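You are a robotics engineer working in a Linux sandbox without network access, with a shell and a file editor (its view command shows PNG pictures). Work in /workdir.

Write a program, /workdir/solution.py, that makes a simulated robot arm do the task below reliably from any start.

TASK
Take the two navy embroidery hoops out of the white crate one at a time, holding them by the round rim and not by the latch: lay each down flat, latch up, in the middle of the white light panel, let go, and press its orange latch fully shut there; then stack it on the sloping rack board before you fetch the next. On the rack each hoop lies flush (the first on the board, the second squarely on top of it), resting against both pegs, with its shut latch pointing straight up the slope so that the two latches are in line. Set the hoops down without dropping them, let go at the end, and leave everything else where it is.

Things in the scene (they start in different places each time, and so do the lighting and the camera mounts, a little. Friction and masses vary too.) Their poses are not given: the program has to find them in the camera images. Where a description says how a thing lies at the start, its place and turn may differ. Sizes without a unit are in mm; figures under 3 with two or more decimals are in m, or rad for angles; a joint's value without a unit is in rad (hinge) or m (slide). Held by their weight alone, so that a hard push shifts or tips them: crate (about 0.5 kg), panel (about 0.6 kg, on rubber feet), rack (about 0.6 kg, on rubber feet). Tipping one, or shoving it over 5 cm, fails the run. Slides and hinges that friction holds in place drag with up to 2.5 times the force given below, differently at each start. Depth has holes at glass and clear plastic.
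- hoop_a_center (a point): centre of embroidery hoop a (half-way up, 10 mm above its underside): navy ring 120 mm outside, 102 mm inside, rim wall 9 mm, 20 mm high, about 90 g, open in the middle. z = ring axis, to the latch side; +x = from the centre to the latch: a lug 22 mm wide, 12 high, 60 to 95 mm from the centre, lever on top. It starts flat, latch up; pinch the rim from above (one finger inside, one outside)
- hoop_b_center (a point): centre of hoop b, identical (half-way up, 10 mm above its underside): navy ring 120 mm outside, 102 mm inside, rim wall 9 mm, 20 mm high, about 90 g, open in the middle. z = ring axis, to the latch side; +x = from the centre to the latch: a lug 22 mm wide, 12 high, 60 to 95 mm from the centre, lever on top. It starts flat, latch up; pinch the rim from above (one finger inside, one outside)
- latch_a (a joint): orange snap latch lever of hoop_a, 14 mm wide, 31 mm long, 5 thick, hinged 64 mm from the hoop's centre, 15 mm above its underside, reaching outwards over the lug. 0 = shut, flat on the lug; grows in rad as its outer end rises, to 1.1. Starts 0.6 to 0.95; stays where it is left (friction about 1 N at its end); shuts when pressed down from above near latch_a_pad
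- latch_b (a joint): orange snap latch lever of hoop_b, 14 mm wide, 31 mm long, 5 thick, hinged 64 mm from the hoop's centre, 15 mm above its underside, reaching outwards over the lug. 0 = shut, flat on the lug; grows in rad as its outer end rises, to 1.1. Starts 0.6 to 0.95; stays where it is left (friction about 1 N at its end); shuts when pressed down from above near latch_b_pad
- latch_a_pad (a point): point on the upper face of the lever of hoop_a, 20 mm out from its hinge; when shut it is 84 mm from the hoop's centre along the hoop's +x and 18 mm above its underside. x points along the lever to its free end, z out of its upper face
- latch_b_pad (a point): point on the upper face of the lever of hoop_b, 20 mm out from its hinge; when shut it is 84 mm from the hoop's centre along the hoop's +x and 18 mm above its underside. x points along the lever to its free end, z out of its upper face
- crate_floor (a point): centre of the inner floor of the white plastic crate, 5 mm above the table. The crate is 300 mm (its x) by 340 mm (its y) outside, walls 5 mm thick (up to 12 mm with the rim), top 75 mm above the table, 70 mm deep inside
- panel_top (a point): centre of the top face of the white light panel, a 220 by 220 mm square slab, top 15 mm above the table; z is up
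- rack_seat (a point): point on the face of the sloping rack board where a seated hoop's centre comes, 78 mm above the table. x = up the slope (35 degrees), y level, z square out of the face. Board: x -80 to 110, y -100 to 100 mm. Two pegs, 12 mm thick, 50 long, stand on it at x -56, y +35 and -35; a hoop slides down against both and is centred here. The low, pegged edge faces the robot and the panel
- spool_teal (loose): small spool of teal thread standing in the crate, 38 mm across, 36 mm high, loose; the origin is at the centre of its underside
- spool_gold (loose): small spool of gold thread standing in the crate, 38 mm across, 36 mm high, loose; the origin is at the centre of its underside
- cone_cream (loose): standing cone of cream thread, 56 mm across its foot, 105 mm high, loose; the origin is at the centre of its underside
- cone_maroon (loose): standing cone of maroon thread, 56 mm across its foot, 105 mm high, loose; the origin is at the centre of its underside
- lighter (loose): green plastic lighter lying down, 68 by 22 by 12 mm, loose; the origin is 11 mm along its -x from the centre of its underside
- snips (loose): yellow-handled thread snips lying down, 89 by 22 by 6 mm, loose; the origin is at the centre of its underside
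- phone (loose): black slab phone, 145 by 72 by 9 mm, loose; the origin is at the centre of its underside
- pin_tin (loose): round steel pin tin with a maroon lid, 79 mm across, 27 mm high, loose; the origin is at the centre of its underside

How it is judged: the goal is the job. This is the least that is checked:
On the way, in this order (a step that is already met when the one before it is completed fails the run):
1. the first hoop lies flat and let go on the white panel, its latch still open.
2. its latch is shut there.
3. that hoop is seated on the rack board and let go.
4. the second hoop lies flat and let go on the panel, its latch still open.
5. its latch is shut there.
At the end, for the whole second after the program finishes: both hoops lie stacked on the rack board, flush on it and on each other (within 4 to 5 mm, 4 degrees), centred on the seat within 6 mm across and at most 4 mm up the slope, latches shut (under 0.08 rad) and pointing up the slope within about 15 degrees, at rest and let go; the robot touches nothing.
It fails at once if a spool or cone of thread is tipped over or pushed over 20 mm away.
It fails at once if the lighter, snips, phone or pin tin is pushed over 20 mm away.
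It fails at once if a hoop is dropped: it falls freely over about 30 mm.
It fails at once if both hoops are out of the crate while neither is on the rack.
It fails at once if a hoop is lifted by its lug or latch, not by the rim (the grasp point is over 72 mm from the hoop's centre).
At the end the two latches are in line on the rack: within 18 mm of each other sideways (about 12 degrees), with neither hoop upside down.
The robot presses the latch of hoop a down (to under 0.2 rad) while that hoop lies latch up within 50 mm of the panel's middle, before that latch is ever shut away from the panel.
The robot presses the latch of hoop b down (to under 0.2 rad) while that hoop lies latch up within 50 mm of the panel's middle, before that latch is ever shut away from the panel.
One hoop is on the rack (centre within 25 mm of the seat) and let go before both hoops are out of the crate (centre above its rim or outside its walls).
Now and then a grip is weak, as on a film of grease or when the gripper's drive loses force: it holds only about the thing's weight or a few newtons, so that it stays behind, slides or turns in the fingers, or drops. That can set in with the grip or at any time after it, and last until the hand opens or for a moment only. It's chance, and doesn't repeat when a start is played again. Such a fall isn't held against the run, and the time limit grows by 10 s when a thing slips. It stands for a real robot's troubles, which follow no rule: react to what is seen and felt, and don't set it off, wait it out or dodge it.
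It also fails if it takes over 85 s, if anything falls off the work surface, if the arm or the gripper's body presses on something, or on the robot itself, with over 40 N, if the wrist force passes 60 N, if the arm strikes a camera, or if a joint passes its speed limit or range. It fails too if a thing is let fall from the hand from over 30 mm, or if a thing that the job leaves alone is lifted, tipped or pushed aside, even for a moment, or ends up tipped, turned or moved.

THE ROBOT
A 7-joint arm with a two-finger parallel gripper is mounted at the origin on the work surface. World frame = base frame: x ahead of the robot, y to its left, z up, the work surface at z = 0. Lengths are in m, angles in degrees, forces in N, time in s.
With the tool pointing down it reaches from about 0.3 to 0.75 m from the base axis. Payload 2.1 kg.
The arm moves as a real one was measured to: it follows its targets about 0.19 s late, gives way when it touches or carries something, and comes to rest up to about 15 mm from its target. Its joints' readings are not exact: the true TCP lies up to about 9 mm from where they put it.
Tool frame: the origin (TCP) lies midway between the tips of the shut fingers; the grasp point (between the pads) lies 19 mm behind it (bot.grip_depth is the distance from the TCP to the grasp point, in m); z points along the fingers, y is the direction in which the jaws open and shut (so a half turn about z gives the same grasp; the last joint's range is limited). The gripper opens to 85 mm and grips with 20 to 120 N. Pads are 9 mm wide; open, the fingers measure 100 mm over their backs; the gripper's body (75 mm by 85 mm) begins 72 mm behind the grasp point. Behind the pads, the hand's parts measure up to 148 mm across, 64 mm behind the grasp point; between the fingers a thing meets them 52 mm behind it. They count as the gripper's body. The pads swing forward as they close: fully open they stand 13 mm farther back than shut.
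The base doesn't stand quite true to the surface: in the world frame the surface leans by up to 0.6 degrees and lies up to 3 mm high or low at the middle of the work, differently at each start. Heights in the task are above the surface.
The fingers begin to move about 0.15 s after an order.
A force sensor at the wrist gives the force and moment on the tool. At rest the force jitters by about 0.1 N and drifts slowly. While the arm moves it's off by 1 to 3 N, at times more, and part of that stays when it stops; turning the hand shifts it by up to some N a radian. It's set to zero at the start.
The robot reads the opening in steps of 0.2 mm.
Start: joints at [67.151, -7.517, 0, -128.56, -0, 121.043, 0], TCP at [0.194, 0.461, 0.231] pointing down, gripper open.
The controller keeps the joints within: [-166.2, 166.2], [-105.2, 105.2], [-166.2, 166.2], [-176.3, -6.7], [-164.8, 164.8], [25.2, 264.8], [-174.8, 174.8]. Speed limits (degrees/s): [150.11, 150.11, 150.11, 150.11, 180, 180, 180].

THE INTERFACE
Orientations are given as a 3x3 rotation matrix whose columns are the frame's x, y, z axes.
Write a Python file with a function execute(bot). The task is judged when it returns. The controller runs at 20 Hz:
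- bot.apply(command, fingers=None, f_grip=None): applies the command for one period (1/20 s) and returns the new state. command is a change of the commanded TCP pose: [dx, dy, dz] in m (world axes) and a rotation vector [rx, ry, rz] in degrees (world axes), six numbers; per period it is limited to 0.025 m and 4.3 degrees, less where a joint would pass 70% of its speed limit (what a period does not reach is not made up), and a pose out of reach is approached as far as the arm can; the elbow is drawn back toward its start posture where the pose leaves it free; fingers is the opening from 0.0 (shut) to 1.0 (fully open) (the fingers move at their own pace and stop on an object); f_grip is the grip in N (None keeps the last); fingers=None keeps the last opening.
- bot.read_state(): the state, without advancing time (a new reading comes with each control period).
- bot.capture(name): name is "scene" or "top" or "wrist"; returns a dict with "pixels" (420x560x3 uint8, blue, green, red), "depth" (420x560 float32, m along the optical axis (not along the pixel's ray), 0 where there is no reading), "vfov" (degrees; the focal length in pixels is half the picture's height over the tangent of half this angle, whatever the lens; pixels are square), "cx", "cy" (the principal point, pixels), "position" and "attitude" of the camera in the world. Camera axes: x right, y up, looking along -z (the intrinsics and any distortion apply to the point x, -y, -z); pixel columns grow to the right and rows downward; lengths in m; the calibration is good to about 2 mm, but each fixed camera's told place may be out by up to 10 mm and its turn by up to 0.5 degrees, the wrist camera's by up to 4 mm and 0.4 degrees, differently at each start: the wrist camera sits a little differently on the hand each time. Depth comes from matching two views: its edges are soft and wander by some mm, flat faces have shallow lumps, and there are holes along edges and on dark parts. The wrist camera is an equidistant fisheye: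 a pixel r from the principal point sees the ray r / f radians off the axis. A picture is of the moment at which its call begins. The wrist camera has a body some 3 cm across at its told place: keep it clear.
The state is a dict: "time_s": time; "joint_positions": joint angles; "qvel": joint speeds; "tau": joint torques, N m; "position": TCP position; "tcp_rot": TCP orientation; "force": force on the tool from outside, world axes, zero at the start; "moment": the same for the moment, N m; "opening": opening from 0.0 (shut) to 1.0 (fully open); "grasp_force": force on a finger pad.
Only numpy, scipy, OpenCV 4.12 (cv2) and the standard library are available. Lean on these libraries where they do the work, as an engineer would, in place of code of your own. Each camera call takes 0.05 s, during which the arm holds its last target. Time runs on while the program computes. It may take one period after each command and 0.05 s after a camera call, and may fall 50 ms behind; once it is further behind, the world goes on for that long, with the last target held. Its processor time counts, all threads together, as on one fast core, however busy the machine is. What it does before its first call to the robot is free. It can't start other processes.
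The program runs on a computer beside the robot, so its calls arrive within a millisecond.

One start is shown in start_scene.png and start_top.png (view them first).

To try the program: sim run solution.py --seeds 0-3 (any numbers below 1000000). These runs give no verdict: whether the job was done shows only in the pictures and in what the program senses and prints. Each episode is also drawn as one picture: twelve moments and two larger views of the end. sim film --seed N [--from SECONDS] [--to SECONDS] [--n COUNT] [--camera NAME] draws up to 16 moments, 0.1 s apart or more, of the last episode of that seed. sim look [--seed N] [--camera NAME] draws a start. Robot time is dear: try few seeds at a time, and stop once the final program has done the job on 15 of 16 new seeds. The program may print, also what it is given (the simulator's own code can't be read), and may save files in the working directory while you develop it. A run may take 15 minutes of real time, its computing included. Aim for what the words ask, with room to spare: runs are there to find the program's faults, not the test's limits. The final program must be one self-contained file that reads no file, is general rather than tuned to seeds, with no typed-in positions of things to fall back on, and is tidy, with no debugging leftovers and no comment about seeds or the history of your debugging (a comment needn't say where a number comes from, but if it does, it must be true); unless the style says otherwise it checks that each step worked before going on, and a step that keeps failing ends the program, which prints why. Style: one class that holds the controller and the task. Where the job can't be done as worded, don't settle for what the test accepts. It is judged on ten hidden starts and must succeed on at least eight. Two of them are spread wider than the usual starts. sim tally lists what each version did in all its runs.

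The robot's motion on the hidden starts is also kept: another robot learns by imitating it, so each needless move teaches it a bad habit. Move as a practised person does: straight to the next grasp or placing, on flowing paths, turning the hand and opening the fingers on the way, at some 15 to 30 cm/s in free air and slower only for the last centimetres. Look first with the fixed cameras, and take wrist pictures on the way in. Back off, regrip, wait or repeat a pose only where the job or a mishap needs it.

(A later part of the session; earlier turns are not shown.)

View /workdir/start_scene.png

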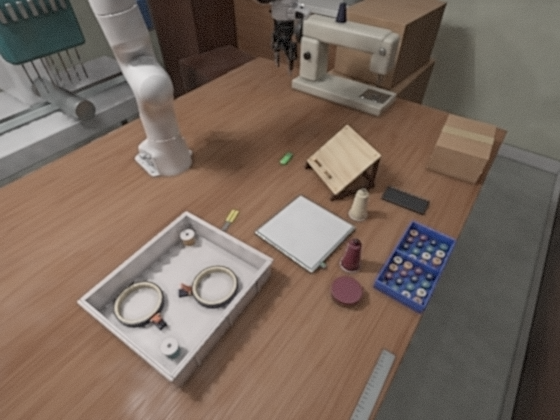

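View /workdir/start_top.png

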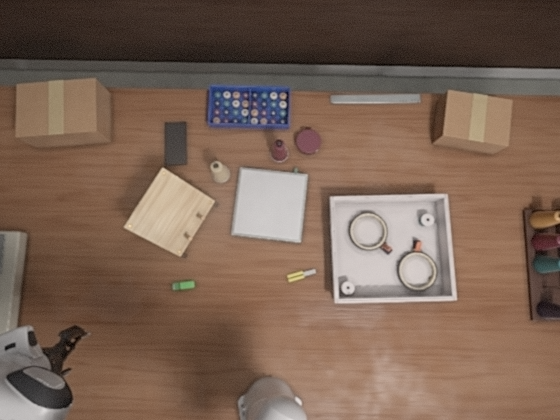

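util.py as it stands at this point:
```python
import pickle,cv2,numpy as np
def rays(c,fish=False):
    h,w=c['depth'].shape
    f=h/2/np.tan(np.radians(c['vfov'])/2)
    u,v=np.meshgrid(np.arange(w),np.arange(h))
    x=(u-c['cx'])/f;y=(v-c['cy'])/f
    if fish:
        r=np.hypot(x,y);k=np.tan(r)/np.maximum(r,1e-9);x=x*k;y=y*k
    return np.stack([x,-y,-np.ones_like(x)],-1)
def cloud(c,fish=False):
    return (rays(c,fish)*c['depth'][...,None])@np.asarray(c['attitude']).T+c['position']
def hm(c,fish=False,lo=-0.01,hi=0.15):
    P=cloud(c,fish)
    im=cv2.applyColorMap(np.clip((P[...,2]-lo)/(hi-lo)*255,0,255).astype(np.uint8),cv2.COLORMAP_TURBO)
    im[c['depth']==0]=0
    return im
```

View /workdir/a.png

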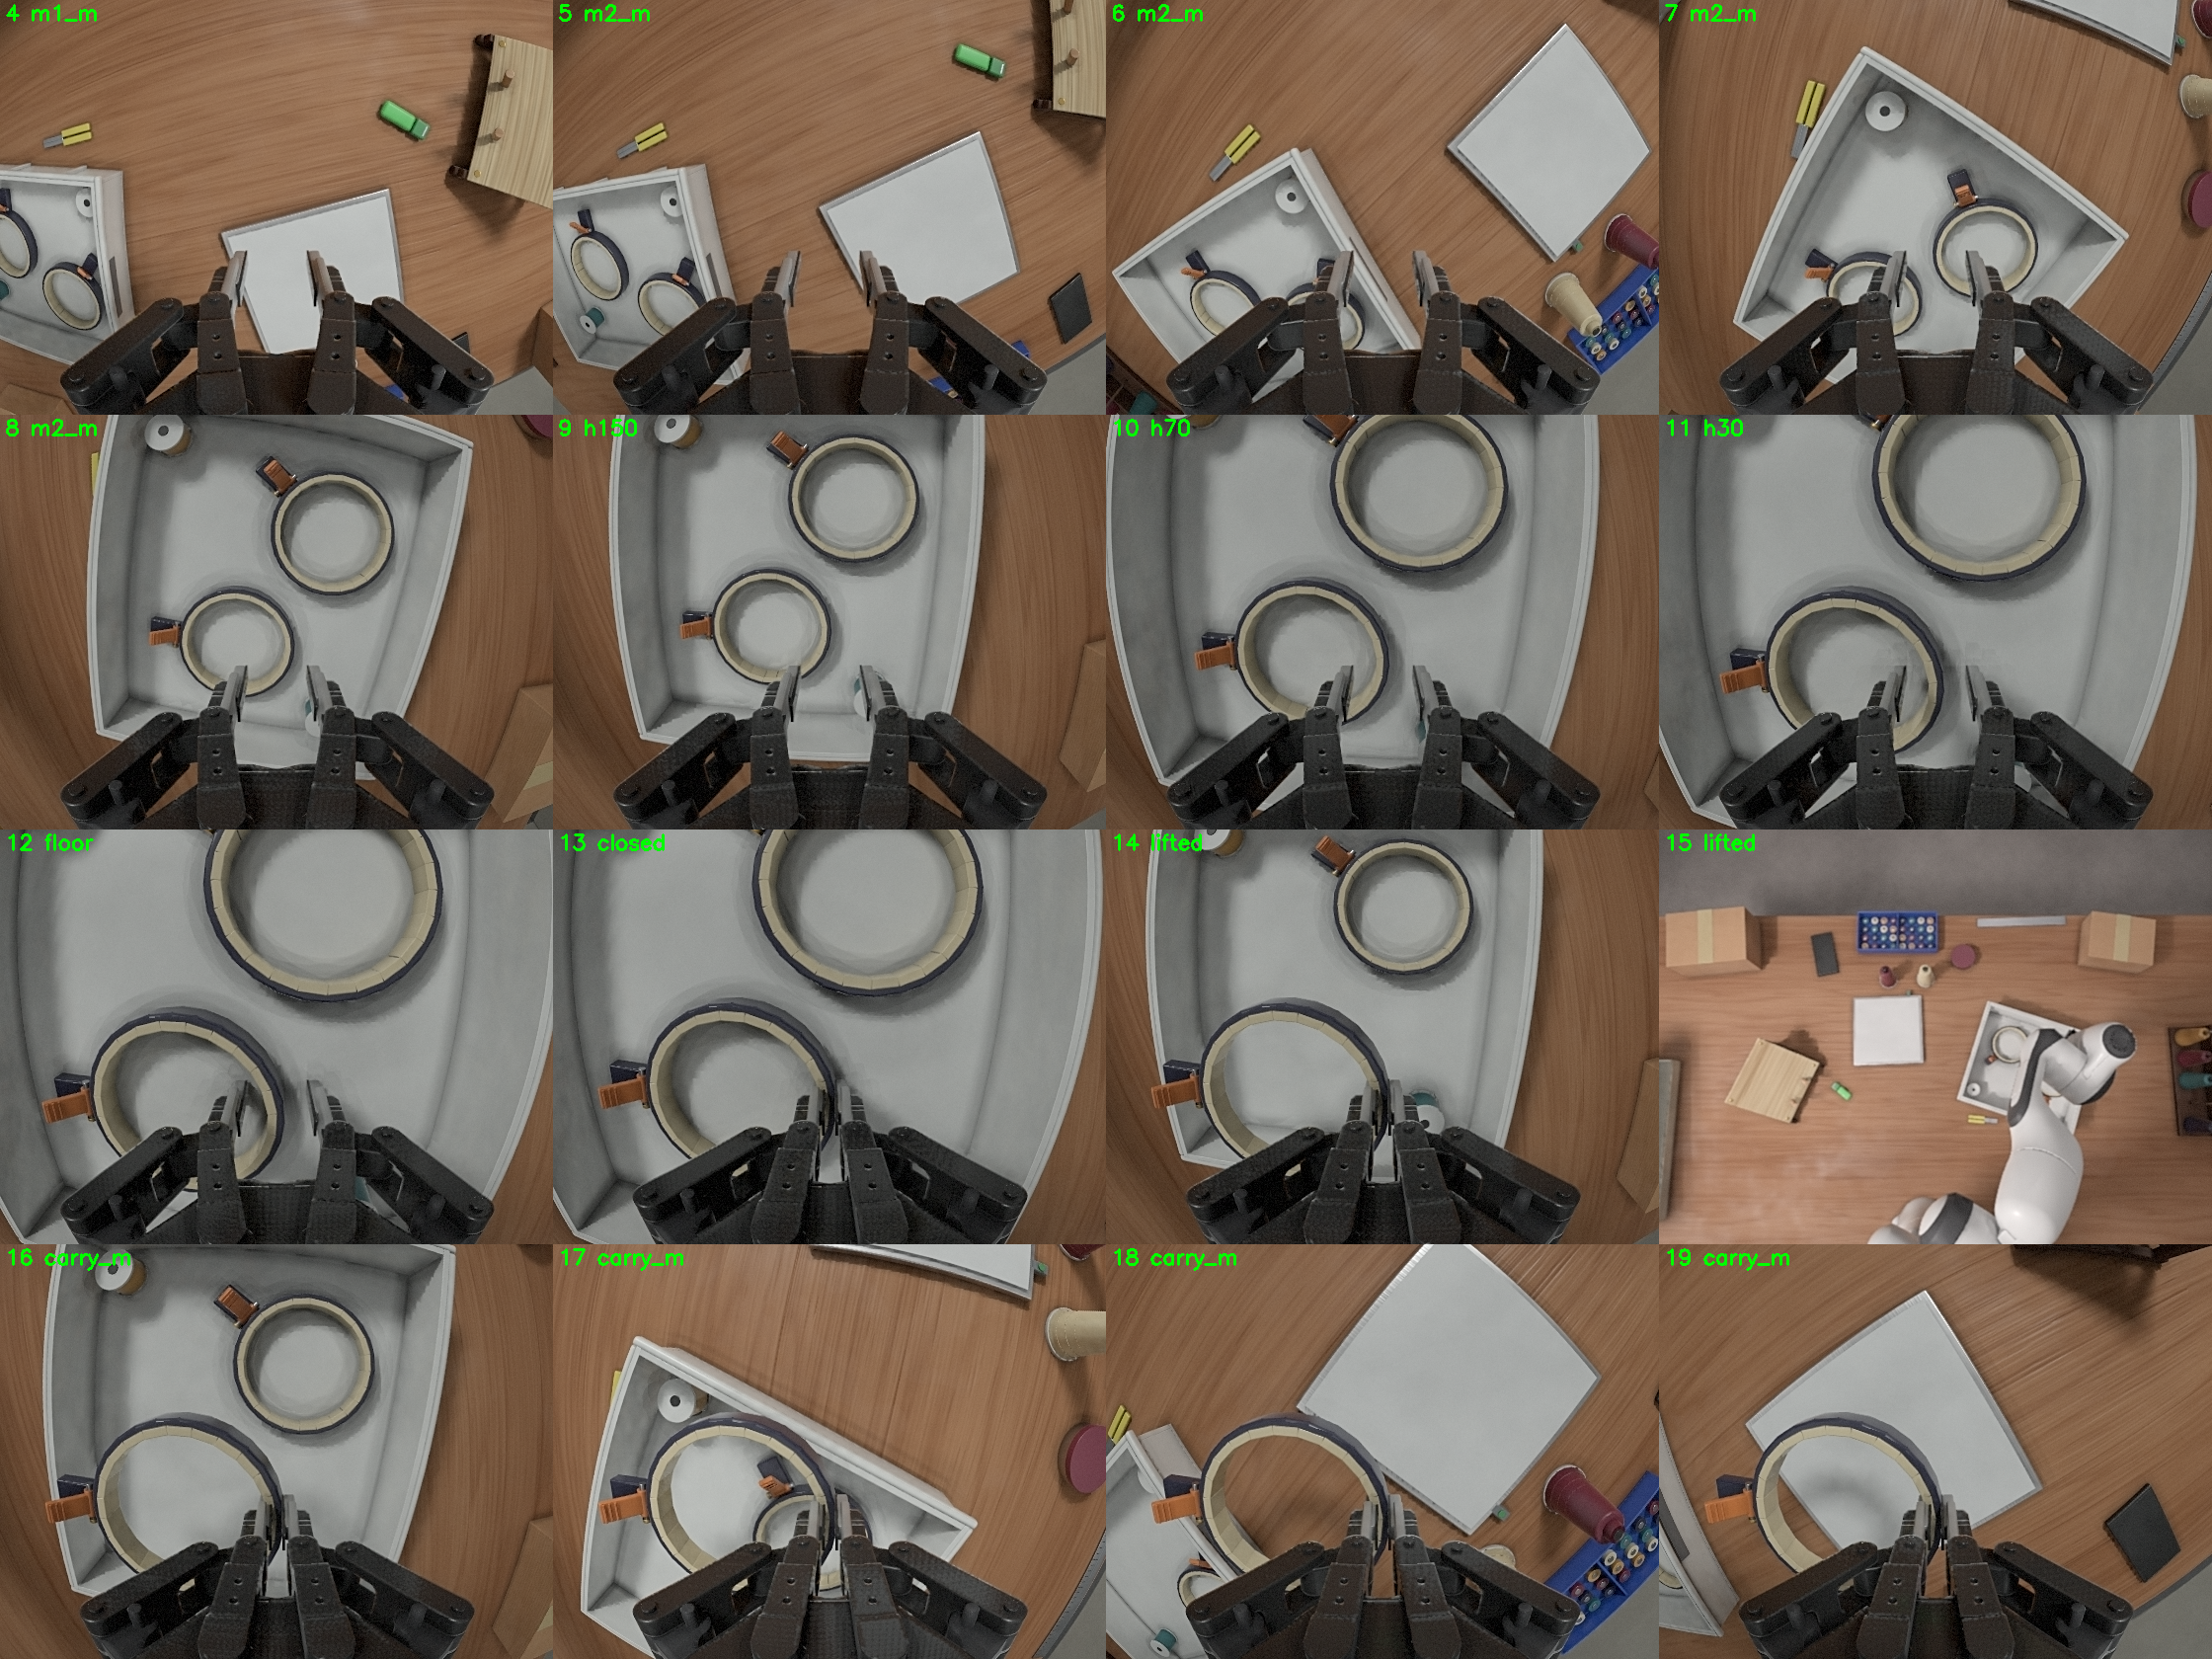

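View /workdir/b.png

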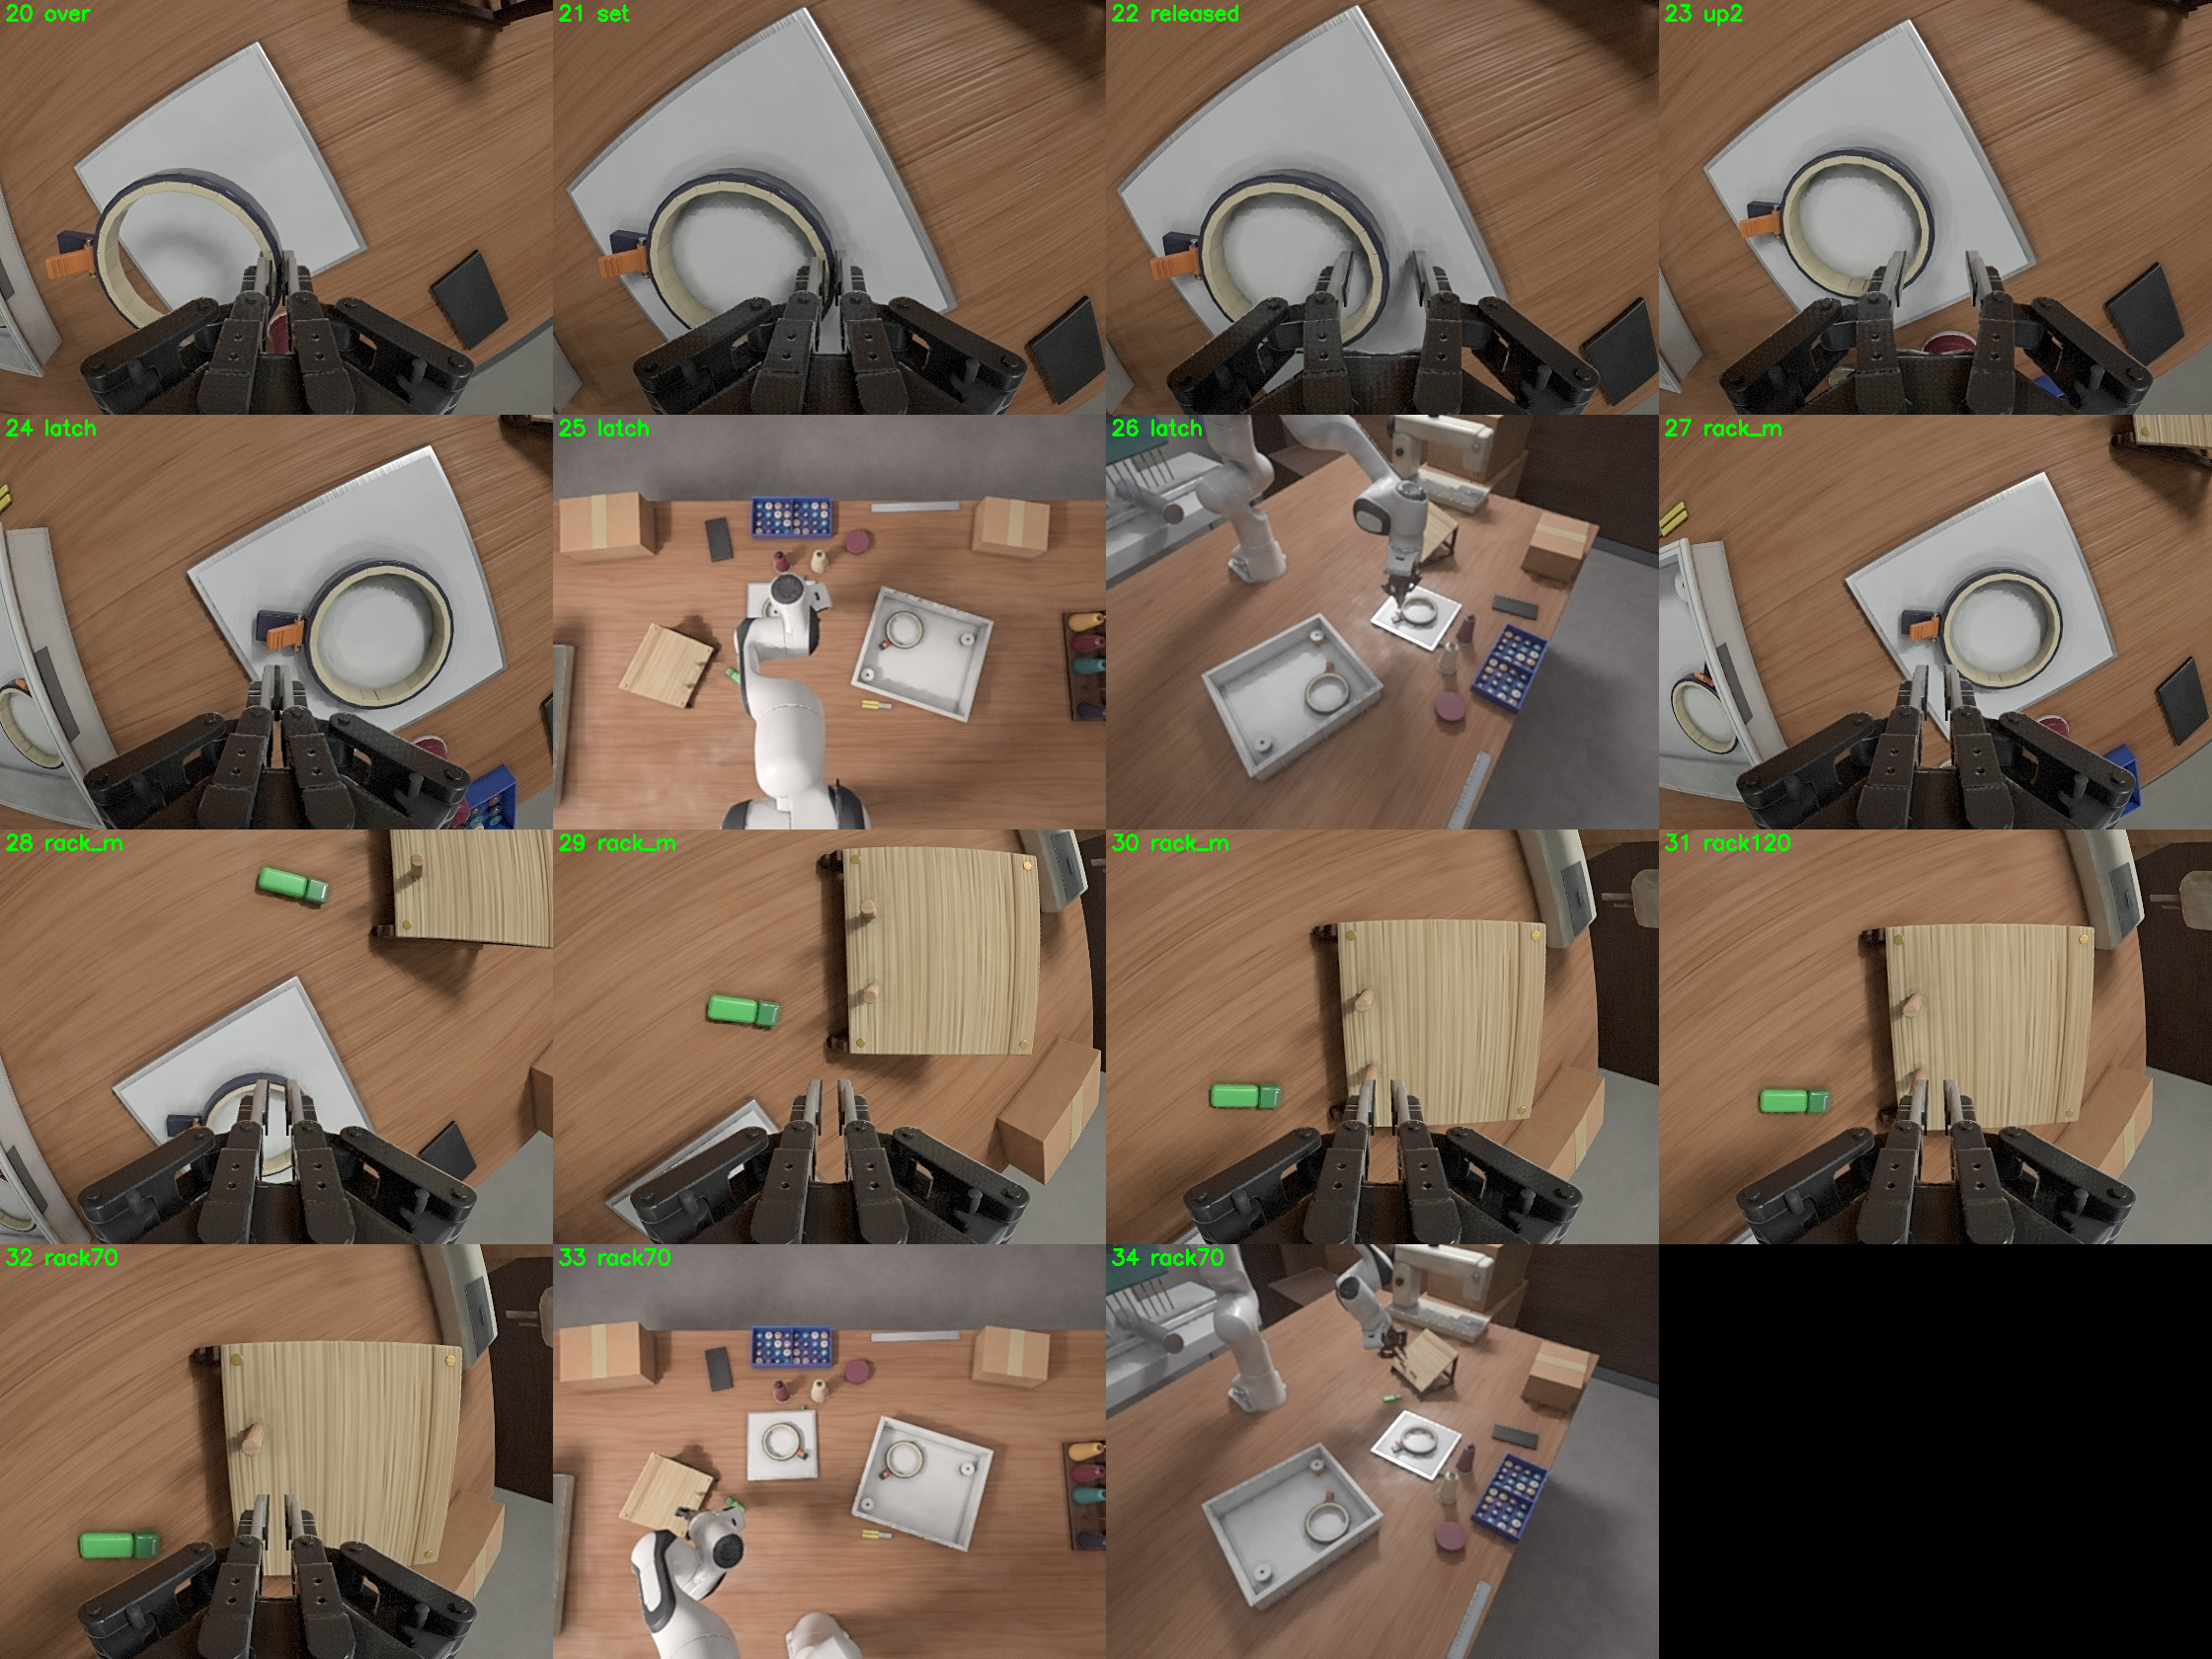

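```bash
cd /workdir; cat > t5.py <<'E'
from util import *
from scipy.optimize import least_squares
from scipy.spatial.transform import Rotation as Ro
np.set_printoptions(suppress=True,precision=3,linewidth=200)
log,pics=pickle.load(open('data/ex1.pkl','rb'))
t=np.array([l['time_s'] for l in log]);T=np.arange(t[0],t[-1],.05)
idx=np.searchsorted(t,T+1e-6)-1
U=np.array([l['cp'] for l in log])[idx]*1000
X=np.array([np.interp(T,t,[l['position'][i] for l in log]) for i in range(3)]).T*1000
tag=np.array([l['tag'] for l in log])[idx]
good=~np.isin(tag,['floor_hold','up','set_hold','open'])
def sim(p,u,x0):
    w,z,d,fc,b=p; x=x0;v=0;out=[];n=10;h=.05/n
    tt=np.arange(len(u)*n)*h
    uu=np.interp(tt-d,np.arange(len(u))*.05,u)
    for k,uk in enumerate(uu):
        a=w*w*(uk-b-x)-2*z*w*v
        v2=v+a*h; f=w*w*fc*h
        v=np.sign(v2)*max(abs(v2)-f,0); x+=v*h
        if k%n==n-1: out.append(x)
    return np.array(out)
for i in range(3):
    r=least_squares(lambda p:(sim(p,U[:,i],X[0,i])-X[:,i])[good],[10,.7,.05,2,0],loss='soft_l1')
    print(i,r.x,np.sqrt(np.mean(r.fun**2)))
yaw=lambda R:np.degrees(np.arctan2(R[1,0],R[0,0]))
Uy=np.array([yaw(l['cR']) for l in log])[idx];Xy=np.interp(T,t,[yaw(l['tcp_rot']) for l in log])
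r=least_squares(lambda p:(sim(p,Uy,Xy[0])-Xy)[:440],[10,.7,.05,.5,0],loss='soft_l1');print(r.x,np.sqrt(np.mean(r.fun**2)))
print(log[-1]['joint_positions'])
z=lambda im,k:cv2.resize(im,None,fx=k,fy=k,interpolation=cv2.INTER_CUBIC)
a=pics[21];b=pics[32]
lab=cv2.cvtColor(b['pixels'],cv2.COLOR_BGR2LAB).astype(float)
ch=np.clip((lab[...,2]-128-1.5*(lab[...,1]-128))*6+100,0,255).astype(np.uint8)
cv2.imwrite('a.png',np.vstack([z(np.hstack([a['pixels'][150:370,30:330],hm(a,True,0.015,.07)[150:370,30:330]]),3),z(np.hstack([b['pixels'][70:370,170:470],cv2.cvtColor(ch,8)[70:370,170:470]]),3)]))
E
python3 t5.py
```

View /workdir/a.png

```text
0 [11.375  1.331  0.003  3.035 -0.873] 4.728737161515122
1 [10.293  0.446  0.122  3.107 -0.051] 2.894011148448294
2 [10.725  0.593  0.152  2.405  3.995] 1.7972599279711066
[30.561  1.942  0.125  0.592  0.105] 0.18183184973310854
[  43.429   -0.544    2.413 -147.586   88.557  168.543  -14.141]
```

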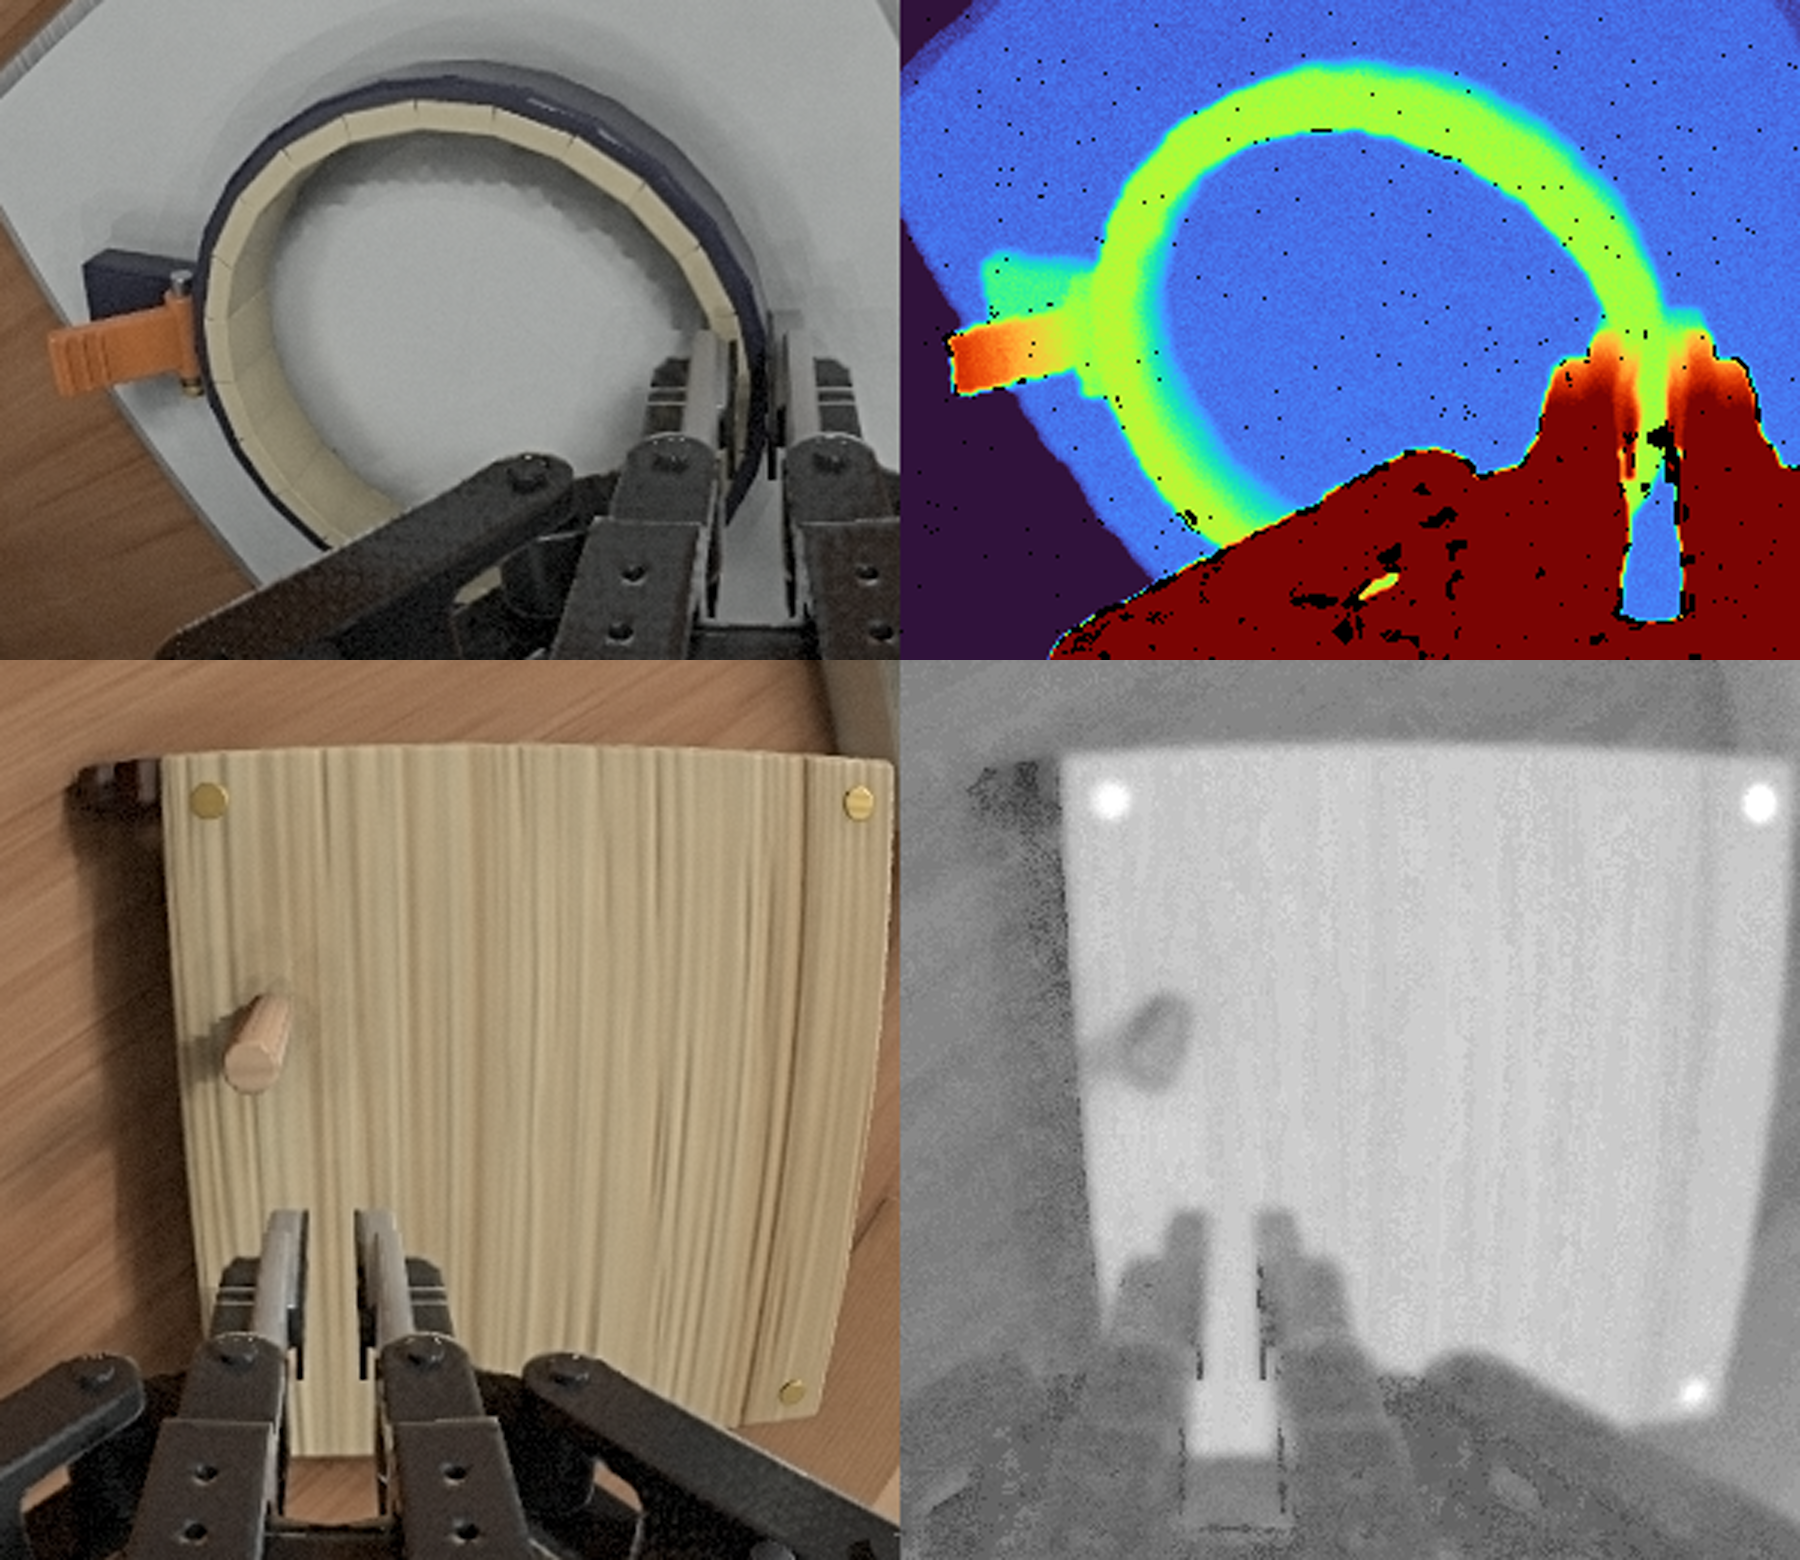

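```bash
cd /workdir; cat > kin.py <<'E'
from util import *
from scipy.spatial.transform import Rotation as Ro
np.set_printoptions(suppress=True,precision=0,linewidth=200)
A=[0,0,0,.0825,-.0825,0,.088];Dd=[.333,0,.316,0,.384,0,0];AL=np.radians([0,-90,90,90,-90,90,90])
def fk0(q):
    T=np.eye(4);Z=[];O=[]
    for a,d,al,t in zip(A,Dd,AL,q):
        ca,sa,c,s=np.cos(al),np.sin(al),np.cos(t),np.sin(t)
        T=T@np.array([[c,-s,0,a],[s*ca,c*ca,-sa,-sa*d],[s*sa,c*sa,ca,ca*d],[0,0,0,1]]);Z.append(T[:3,2]);O.append(T[:3,3])
    return T,np.array(Z),np.array(O)
log,pics=pickle.load(open('data/ex1.pkl','rb'))
l=log[0];T=np.eye(4);T[:3,:3]=l['tcp_rot'];T[:3,3]=l['position'];TOOL=np.linalg.inv(fk0(np.radians(l['joint_positions']))[0])@T
def fk(q):
    T,Z,O=fk0(q);T=T@TOOL;return T,np.vstack([np.cross(Z,T[:3,3]-O).T,Z.T])
Q0=np.radians([67.151,-7.517,0,-128.56,0,121.043,0])
def ik(q,p,R,k=0.02):
    for i in range(3):
        T,J=fk(q);e=np.r_[p-T[:3,3],Ro.from_matrix(R@T[:3,:3].T).as_rotvec()]
        Ji=J.T@np.linalg.inv(J@J.T+1e-4*np.eye(6));q=q+Ji@e
        if i==0:q=q+k*(np.eye(7)-np.linalg.pinv(J)@J)@(Q0-q)
    return q
def down(yaw):
    c,s=np.cos(np.radians(yaw)),np.sin(np.radians(yaw));return np.array([[c,s,0],[s,-c,0],[0,0,-1.]])
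if __name__=='__main__':
  print((TOOL*1000))
  for k in(.01,.02,.05,.1):
    q=Q0.copy();E=[]
    for l in log: q=ik(q,l['cp'],l['cR'],k);E.append(np.degrees(q)-l['joint_positions'])
    print(k,np.std(E,0),E[-1],E[250])
  for r in(.5,.56,.62,.7,.8):
   for du in(-10,0,8,20,35):
    az=38;u=az+du;U=np.array([np.cos(np.radians(u)),np.sin(np.radians(u)),0]);seat=np.array([r*np.cos(np.radians(az)),r*np.sin(np.radians(az)),.078])
    tv=np.cross([0,0,1],-U)*np.radians(35);Rt=Ro.from_rotvec(tv).as_matrix();n=Rt[:,2];xs=Rt@U
    q=np.radians([5,10,0,-135,0,145,30]);p0=np.array([.5,0.03,.05])
    for i in range(30): q=ik(q,p0,down(u-90))
    g=seat-.0555*xs;qs=[q]
    S=lambda n:(1-np.cos(np.linspace(0,np.pi,n)))/2
    P=[(p0+s*(g+.08*n-p0),s) for s in S(40)]+[(g+.08*n*(1-s),1) for s in S(20)]+[(g,1)]*30
    for p,s in P+P[::-1]: qs.append(ik(qs[-1],p,Ro.from_rotvec(tv*s).as_matrix()@down(u-90)))
    qs=np.degrees(qs);print(r,du,qs[90],'vmax',abs(np.diff(qs,axis=0)).max(0)*20,'back',qs[-1])
E
python3 kin.py
```

```text
[[1000.   -0.    0.    0.]
 [  -0. 1000.   -0.   -0.]
 [  -0.    0. 1000.  298.]
 [   0.    0.    0. 1000.]]
0.01 [12.  4. 11.  3. 11.  4.  8.] [ 27.   0. -27.   1.   2.   1.  -2.] [ 40.   7. -45.   1.  22.  -4. -14.]
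0.02 [12.  4. 11.  3. 11.  4.  8.] [ 24.   0. -24.   1.   2.   1.  -2.] [ 41.   7. -45.   1.  22.  -4. -14.]
0.05 [12.  4. 11.  3. 11.  4.  8.] [ 18.   0. -18.   1.   2.   1.  -2.] [ 41.   7. -45.   1.  22.  -4. -14.]
0.1 [12.  4. 11.  3. 11.  4.  8.] [ 15.   0. -14.   1.   2.   1.  -2.] [ 41.   7. -45.   1.  22.  -4. -14.]
0.5 -10 [  41.   12.   10. -169.   26.  217.   87.] vmax [112.  45.  69.  41.  80.  52.  53.] back [   5.   10.   -2. -137.    1.  148.   65.]
0.5 0 [  53.   12.  -16. -171.   -5.  217.   95.] vmax [ 69.  60.  56.  40. 103.  47.  86.] back [  40.   13.  -35. -137.   14.  147.   46.]
0.5 8 [ 144.  -35. -105. -168.   34.  221.   34.] vmax [127.  33. 128.  35.  76.  62.  44.] back [  29.   11.  -25. -137.    9.  147.   41.]
0.5 20 [  55.    3.  -17. -153.  125.  165.  -52.] vmax [48. 36. 17. 30. 84. 21. 60.] back [  28.   11.  -24. -137.    9.  147.   29.]
0.5 35 [  49.    3.  -19. -153.   98.  156.  -45.] vmax [22. 32.  9. 23. 54. 10. 37.] back [  33.   12.  -29. -137.   11.  147.   13.]
0.56 -10 [  30.   17.   21. -158.   35.  212.   75.] vmax [313.  49. 257.  33. 126.  61. 127.] back [  -1.   10.    4. -137.   -1.  148.   66.]
0.56 0 [ 159.  -39. -111. -155.   48.  224.   32.] vmax [392.  67. 335.  39. 228.  93. 200.] back [  28.   11.  -24. -137.    9.  147.   49.]
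0.56 8 [  70.   12.  -27. -141.  139.  171.  -49.] vmax [ 89.  32.  40.  33. 195.  35. 165.] back [  36.   12.  -32. -137.   12.  147.   39.]
0.56 20 [  57.   10.  -18. -144.  117.  165.  -42.] vmax [32. 31. 12. 23. 87. 22. 59.] back [  35.   12.  -31. -137.   11.  147.   27.]
0.56 35 [  46.   11.  -15. -143.   94.  155.  -39.] vmax [17. 27. 11. 16. 58.  9. 34.] back [  36.   12.  -32. -137.   12.  147.   12.]
0.62 -10 [   5.   19.   28. -134. -122.  169.  211.] vmax [139.  31.  98.  58. 462.  42. 405.] back [  23.   11.  -19. -137.    7.  148.   61.]
0.62 0 [  89.   25.  -42. -132.  130.  171.  -21.] vmax [ 71.  32.  77.  48. 221.  41. 195.] back [  50.   15.  -45. -137.   19.  146.   42.]
0.62 8 [  72.   20.  -28. -133.  125.  170.  -31.] vmax [ 32.  30.  18.  21. 126.  33.  94.] back [  44.   14.  -40. -137.   16.  147.   36.]
0.62 20 [  54.   17.  -15. -134.  109.  165.  -32.] vmax [20. 27. 15. 20. 80. 21. 51.] back [  40.   13.  -35. -137.   13.  147.   26.]
0.62 35 [  42.   17.  -10. -133.   88.  156.  -31.] vmax [12. 23. 14. 15. 57.  7. 32.] back [  37.   12.  -33. -137.   12.  147.   12.]
0.7 -10 [  54.   28.   -7. -132.   34.  196.   75.] vmax [98. 22. 76. 18. 51. 38. 74.] back [  58.   18.  -53. -136.   25.  145.   48.]
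0.7 0 [  24.   28.   22. -132.   39.  198.   50.] vmax [69. 26. 85. 20. 71. 37. 54.] back [  25.   11.  -20. -137.    7.  147.   50.]
0.7 8 [  59.   27.  -15. -120.  107.  173.  -14.] vmax [16. 25. 29. 24. 81. 29. 60.] back [  46.   14.  -42. -137.   17.  146.   35.]
0.7 20 [  45.   26.   -6. -122.   94.  167.  -18.] vmax [11. 24. 22. 20. 65. 19. 39.] back [  40.   13.  -36. -137.   14.  147.   26.]
0.7 35 [  36.   26.   -3. -120.   77.  157.  -20.] vmax [ 7. 21. 19. 15. 50.  6. 25.] back [  36.   12.  -32. -137.   12.  147.   12.]
0.8 -10 [  62.   40.  -18. -111.   40.  183.   73.] vmax [41. 21. 22. 22. 25. 32. 34.] back [  52.   16.  -47. -137.   20.  146.   51.]
0.8 0 [  45.   37.   -1. -111.   44.  184.   52.] vmax [18. 23. 27. 20. 32. 30.  8.] back [  42.   13.  -38. -137.   15.  147.   45.]
0.8 8 [  35.   37.    8. -109.   51.  182.   32.] vmax [15. 23. 30. 21. 38. 26. 11.] back [  36.   12.  -32. -137.   12.  147.   39.]
0.8 20 [  33.   37.    6. -106.   61.  171.   10.] vmax [11. 22. 27. 21. 44. 17. 17.] back [  35.   12.  -30. -137.   11.  147.   27.]
0.8 35 [  30.   39.    4. -100.   58.  156.   -1.] vmax [ 8. 20. 23. 24. 41.  7. 13.] back [  33.   12.  -28. -137.   10.  147.   13.]
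```

```bash
cd /workdir; cat > kin2.py <<'E'
from kin import *
def ik(q,p,R,k,W,cap):
    for i in range(3):
        T,J=fk(q);e=np.r_[p-T[:3,3],Ro.from_matrix(R@T[:3,:3].T).as_rotvec()]
        Ji=J.T@np.linalg.inv(J@J.T+1e-4*np.eye(6));q=q+Ji@e
        if i==0:
            d=k*(np.eye(7)-np.linalg.pinv(J)@J)@(W*(Q0-q));q=q+d*min(1,cap/(abs(d).max()+1e-9))
    return q
best=None
for W in ([0,0,1,0,0,0,0],[0,1,1,1,1,1,0],[0,0,1,0,1,0,0]):
  for k in(.05,.1,.2):
   for cap in(.005,.01,1):
    q=Q0.copy();E=[]
    for l in log: q=ik(q,l['cp'],l['cR'],k,np.array(W),cap);E.append(np.degrees(q)-l['joint_positions'])
    E=np.array(E);m=np.array(['hold' in l['tag'] for l in log]);e=np.sqrt((E[m]**2).mean());print(W,k,cap,round(e,1),E[-1])
    if best is None or e<best[0]:best=(e,k,np.array(W),cap)
print(best)
for lean_on in (0,1):
  for r in(.5,.56,.62,.7):
   for du in(-10,0,8,20,35):
    az=38;u=az+du;U=np.array([np.cos(np.radians(u)),np.sin(np.radians(u)),0]);seat=np.array([r*np.cos(np.radians(az)),r*np.sin(np.radians(az)),.078])
    tv=np.cross([0,0,1],-U)*np.radians(35);Rt=Ro.from_rotvec(tv).as_matrix();n=Rt[:,2];xs=Rt@U
    lean=np.clip((22-du)*.57,0,12)*lean_on
    R0=Ro.from_rotvec(U*np.radians(lean)).as_matrix()@down(u-90)
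    q=np.radians([5,10,0,-135,0,145,30]);p0=np.array([.5,0.03,.05])
    for i in range(30): q=ik(q,p0,R0,*best[1:])
    g=seat-.0555*xs;qs=[q]
    S=lambda n:(1-np.cos(np.linspace(0,np.pi,n)))/2
    P=[(p0+s*(g+.08*n-p0),s) for s in S(40)]+[(g+.08*n*(1-s),1) for s in S(20)]+[(g,1)]*30
    for p,s in P+P[::-1]: qs.append(ik(qs[-1],p,Ro.from_rotvec(tv*s).as_matrix()@R0,*best[1:]))
    qs=np.degrees(qs);print(r,du,round(lean),qs[90],'vmax',abs(np.diff(qs,axis=0)).max(0)*20,'back',qs[-1])
E
python3 kin2.py
```

```text
[0, 0, 1, 0, 0, 0, 0] 0.05 0.005 1.5 [-0.  0.  1.  1.  2.  1. -2.]
[0, 0, 1, 0, 0, 0, 0] 0.05 0.01 2.1 [-0.  0.  1.  1.  2.  1. -2.]
[0, 0, 1, 0, 0, 0, 0] 0.05 1 2.1 [-0.  0.  1.  1.  2.  1. -2.]
[0, 0, 1, 0, 0, 0, 0] 0.1 0.005 1.7 [ 2.  0. -2.  1.  2.  1. -2.]
[0, 0, 1, 0, 0, 0, 0] 0.1 0.01 4.6 [ 2.  0. -2.  1.  2.  1. -2.]
[0, 0, 1, 0, 0, 0, 0] 0.1 1 4.6 [ 2.  0. -2.  1.  2.  1. -2.]
[0, 0, 1, 0, 0, 0, 0] 0.2 0.005 1.9 [ 3.  0. -2.  1.  2.  1. -2.]
[0, 0, 1, 0, 0, 0, 0] 0.2 0.01 5.7 [ 3.  0. -2.  1.  2.  1. -2.]
[0, 0, 1, 0, 0, 0, 0] 0.2 1 5.9 [ 3.  0. -2.  1.  2.  1. -2.]
[0, 1, 1, 1, 1, 1, 0] 0.05 0.005 1.7 [ 2.  0. -2.  1.  2.  1. -2.]
[0, 1, 1, 1, 1, 1, 0] 0.05 0.01 3.1 [ 3.  0. -3.  1.  2.  1. -2.]
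[0, 1, 1, 1, 1, 1, 0] 0.05 1 3.1 [ 3.  0. -3.  1.  2.  1. -2.]
[0, 1, 1, 1, 1, 1, 0] 0.1 0.005 2.0 [ 3.  0. -3.  1.  2.  1. -2.]
[0, 1, 1, 1, 1, 1, 0] 0.1 0.01 5.2 [ 5.  0. -4.  1.  2.  1. -2.]
[0, 1, 1, 1, 1, 1, 0] 0.1 1 5.3 [ 5.  0. -5.  1.  2.  1. -2.]
[0, 1, 1, 1, 1, 1, 0] 0.2 0.005 2.1 [ 3.  0. -3.  1.  2.  1. -2.]
[0, 1, 1, 1, 1, 1, 0] 0.2 0.01 6.1 [ 4.  0. -4.  1.  2.  1. -2.]
[0, 1, 1, 1, 1, 1, 0] 0.2 1 6.4 [ 4.  0. -4.  1.  2.  1. -2.]
[0, 0, 1, 0, 1, 0, 0] 0.05 0.005 1.8 [ 4.  0. -3.  1.  2.  1. -2.]
[0, 0, 1, 0, 1, 0, 0] 0.05 0.01 3.1 [ 6.  0. -6.  1.  2.  1. -2.]
[0, 0, 1, 0, 1, 0, 0] 0.05 1 3.1 [ 6.  0. -6.  1.  2.  1. -2.]
[0, 0, 1, 0, 1, 0, 0] 0.1 0.005 2.0 [ 4.  0. -4.  1.  2.  1. -2.]
[0, 0, 1, 0, 1, 0, 0] 0.1 0.01 5.4 [ 8.  0. -7.  1.  2.  1. -2.]
[0, 0, 1, 0, 1, 0, 0] 0.1 1 5.8 [ 9.  0. -8.  1.  2.  1. -2.]
[0, 0, 1, 0, 1, 0, 0] 0.2 0.005 2.1 [ 3.  0. -3.  1.  2.  1. -2.]
[0, 0, 1, 0, 1, 0, 0] 0.2 0.01 6.3 [ 7.  0. -6.  1.  2.  1. -2.]
[0, 0, 1, 0, 1, 0, 0] 0.2 1 7.3 [ 7.  0. -6.  1.  2.  1. -2.]
(np.float64(1.5359886111527192), 0.05, array([0, 0, 1, 0, 0, 0, 0]), 0.005)
0.5 -10 0 [  47.   12.    4. -169.   24.  216.   89.] vmax [122.  41.  70.  39.  80.  53.  55.] back [  -5.   10.    8. -137.   -3.  148.   67.]
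0.5 0 0 [   2.    5.   34. -149.  186.  173. -100.] vmax [220.  58. 241.  74. 380.  60. 350.] back [ 138.  -59. -110. -103.  118.  246.  -78.]
0.5 8 0 [  33.    4.    6. -150.  155.  171.  -71.] vmax [146.  33.  97.  45. 284.  50. 249.] back [  13.   11.   -9. -137.    3.  148.   45.]
0.5 20 0 [  35.    3.    2. -153.  125.  166.  -53.] vmax [36. 34. 10. 29. 83. 18. 51.] back [   9.   10.   -5. -137.    2.  148.   34.]
0.5 35 0 [  28.    3.    2. -153.   98.  157.  -45.] vmax [19. 30.  9. 22. 66.  9. 42.] back [   9.   10.   -5. -137.    2.  148.   19.]
0.56 -10 0 [  25.   18.   26. -157.   37.  213.   72.] vmax [236.  42. 187.  32.  96.  55.  95.] back [ -14.   11.   17. -137.   -6.  148.   70.]
0.56 0 0 [  23.   12.   13. -137.  189.  176. -103.] vmax [206.  29. 143.  82. 380.  43. 354.] back [  16.   11.  -12. -137.    4.  148.   52.]
0.56 8 0 [  38.   11.    2. -139.  149.  174.  -64.] vmax [ 49.  29.  19.  28. 138.  30. 109.] back [  12.   10.   -9. -137.    3.  148.   45.]
0.56 20 0 [  36.   10.    2. -143.  119.  168.  -46.] vmax [29. 29. 12. 22. 86. 19. 55.] back [  12.   10.   -9. -137.    3.  148.   33.]
0.56 35 0 [  28.   10.    3. -143.   93.  158.  -39.] vmax [16. 26. 11. 16. 65.  9. 39.] back [  13.   11.   -9. -137.    3.  148.   18.]
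0.62 -10 0 [  14.   18.   20. -133. -124.  171.  215.] vmax [233.  29. 178.  66. 486.  42. 441.] back [  19.   11.  -15. -137.    5.  148.   62.]
0.62 0 0 [  53.   20.  -11. -126.  158.  180.  -62.] vmax [199.  29. 189.  62. 251.  37. 255.] back [ -23.   40.   38.  -99.  150.  231. -100.]
0.62 8 0 [  42.   18.    0. -129.  137.  177.  -50.] vmax [ 30.  26.  23.  23. 118.  30.  91.] back [  14.   11.  -10. -137.    3.  148.   45.]
0.62 20 0 [  35.   17.    4. -134.  109.  170.  -36.] vmax [21. 27. 15. 22. 82. 20. 51.] back [  16.   11.  -12. -137.    4.  148.   32.]
0.62 35 0 [  28.   17.    5. -134.   86.  159.  -31.] vmax [12. 23. 13. 15. 61.  9. 34.] back [  16.   11.  -12. -137.    4.  148.   17.]
0.7 -10 0 [  71.   31.  -38. -132.  -39.  196.  147.] vmax [145.  26. 132.  21. 134.  38. 144.] back [  10.   10.   -6. -137.    2.  148.   64.]
0.7 0 0 [  30.   27.   13. -135.   22.  197.   68.] vmax [79. 26. 57. 18. 33. 39. 44.] back [  -6.   11.    9. -137.   -3.  148.   58.]
0.7 8 0 [  37.   27.    8. -117.  112.  182.  -26.] vmax [59. 25. 63. 36. 87. 31. 91.] back [  24.   11.  -20. -137.    7.  147.   42.]
0.7 20 0 [  29.   26.   11. -121.   90.  173.  -18.] vmax [12. 25. 20. 21. 64. 21. 39.] back [  22.   11.  -19. -137.    6.  148.   31.]
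0.7 35 0 [  26.   26.    7. -120.   73.  160.  -18.] vmax [ 9. 21. 15. 15. 50. 10. 25.] back [  20.   11.  -16. -137.    6.  148.   17.]
0.5 -10 12 [  26.    3.   14. -151.  157.  169.  -58.] vmax [ 98.  35.  87.  42. 247.  51. 204.] back [  23.   15.  -24. -130.   24.  136.   43.]
0.5 0 12 [  34.    2.    4. -153.  131.  164.  -42.] vmax [40. 36. 15. 39. 91. 29. 59.] back [  10.   15.  -10. -129.   17.  135.   39.]
0.5 8 8 [  35.    2.    3. -153.  126.  164.  -44.] vmax [36. 36. 11. 36. 81. 25. 50.] back [   9.   14.   -8. -131.   11.  138.   36.]
0.5 20 1 [  35.    2.    2. -153.  121.  165.  -50.] vmax [33. 34. 10. 29. 80. 18. 49.] back [   9.   11.   -5. -136.    3.  146.   33.]
0.5 35 0 [  28.    3.    2. -153.   98.  157.  -45.] vmax [19. 30.  9. 22. 66.  9. 42.] back [   9.   10.   -5. -137.    2.  148.   19.]
0.56 -10 12 [  35.   11.    6. -140.  152.  172.  -53.] vmax [ 43.  29.  26.  34. 134.  39. 109.] back [  15.   14.  -15. -131.   21.  137.   45.]
0.56 0 12 [  36.    9.    3. -144.  126.  166.  -36.] vmax [33. 30. 14. 32. 89. 30. 58.] back [  11.   15.  -11. -129.   18.  135.   38.]
0.56 8 8 [  36.    9.    3. -144.  120.  166.  -37.] vmax [31. 30. 13. 29. 83. 26. 53.] back [  11.   14.  -10. -131.   12.  138.   36.]
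0.56 20 1 [  35.   10.    3. -143.  115.  166.  -43.] vmax [28. 29. 12. 23. 82. 19. 51.] back [  12.   11.   -9. -136.    4.  146.   32.]
0.56 35 0 [  28.   10.    3. -143.   93.  158.  -39.] vmax [16. 26. 11. 16. 65.  9. 39.] back [  13.   11.   -9. -137.    3.  148.   18.]
0.62 -10 12 [  40.   18.    2. -130.  142.  175.  -41.] vmax [ 31.  25.  22.  27. 111.  37.  95.] back [  11.   14.  -12. -131.   20.  137.   46.]
0.62 0 12 [  36.   16.    4. -134.  118.  169.  -27.] vmax [26. 27. 16. 26. 81. 31. 53.] back [  13.   15.  -13. -129.   18.  135.   38.]
0.62 8 8 [  35.   16.    4. -134.  111.  168.  -28.] vmax [23. 27. 15. 22. 78. 27. 49.] back [  14.   14.  -13. -131.   13.  138.   35.]
0.62 20 1 [  34.   16.    4. -134.  106.  168.  -34.] vmax [20. 27. 14. 21. 78. 19. 48.] back [  16.   11.  -12. -136.    5.  146.   31.]
0.62 35 0 [  28.   17.    5. -134.   86.  159.  -31.] vmax [12. 23. 13. 15. 61.  9. 34.] back [  16.   11.  -12. -137.    4.  148.   17.]
0.7 -10 12 [  41.   27.    3. -117.  120.  179.  -18.] vmax [25. 23. 28. 29. 93. 38. 86.] back [  15.   14.  -16. -131.   21.  137.   45.]
0.7 0 12 [  34.   25.    7. -121.  101.  172.  -11.] vmax [19. 25. 20. 22. 64. 31. 43.] back [  17.   15.  -17. -129.   20.  134.   37.]
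0.7 8 8 [  32.   25.    8. -122.   94.  171.  -11.] vmax [16. 25. 19. 22. 62. 27. 39.] back [  19.   14.  -17. -131.   15.  138.   34.]
0.7 20 1 [  30.   26.   10. -122.   88.  171.  -16.] vmax [12. 25. 19. 20. 62. 20. 37.] back [  22.   11.  -18. -136.    7.  146.   30.]
0.7 35 0 [  26.   26.    7. -120.   73.  160.  -18.] vmax [ 9. 21. 15. 15. 50. 10. 25.] back [  20.   11.  -16. -137.    6.  148.   17.]
```

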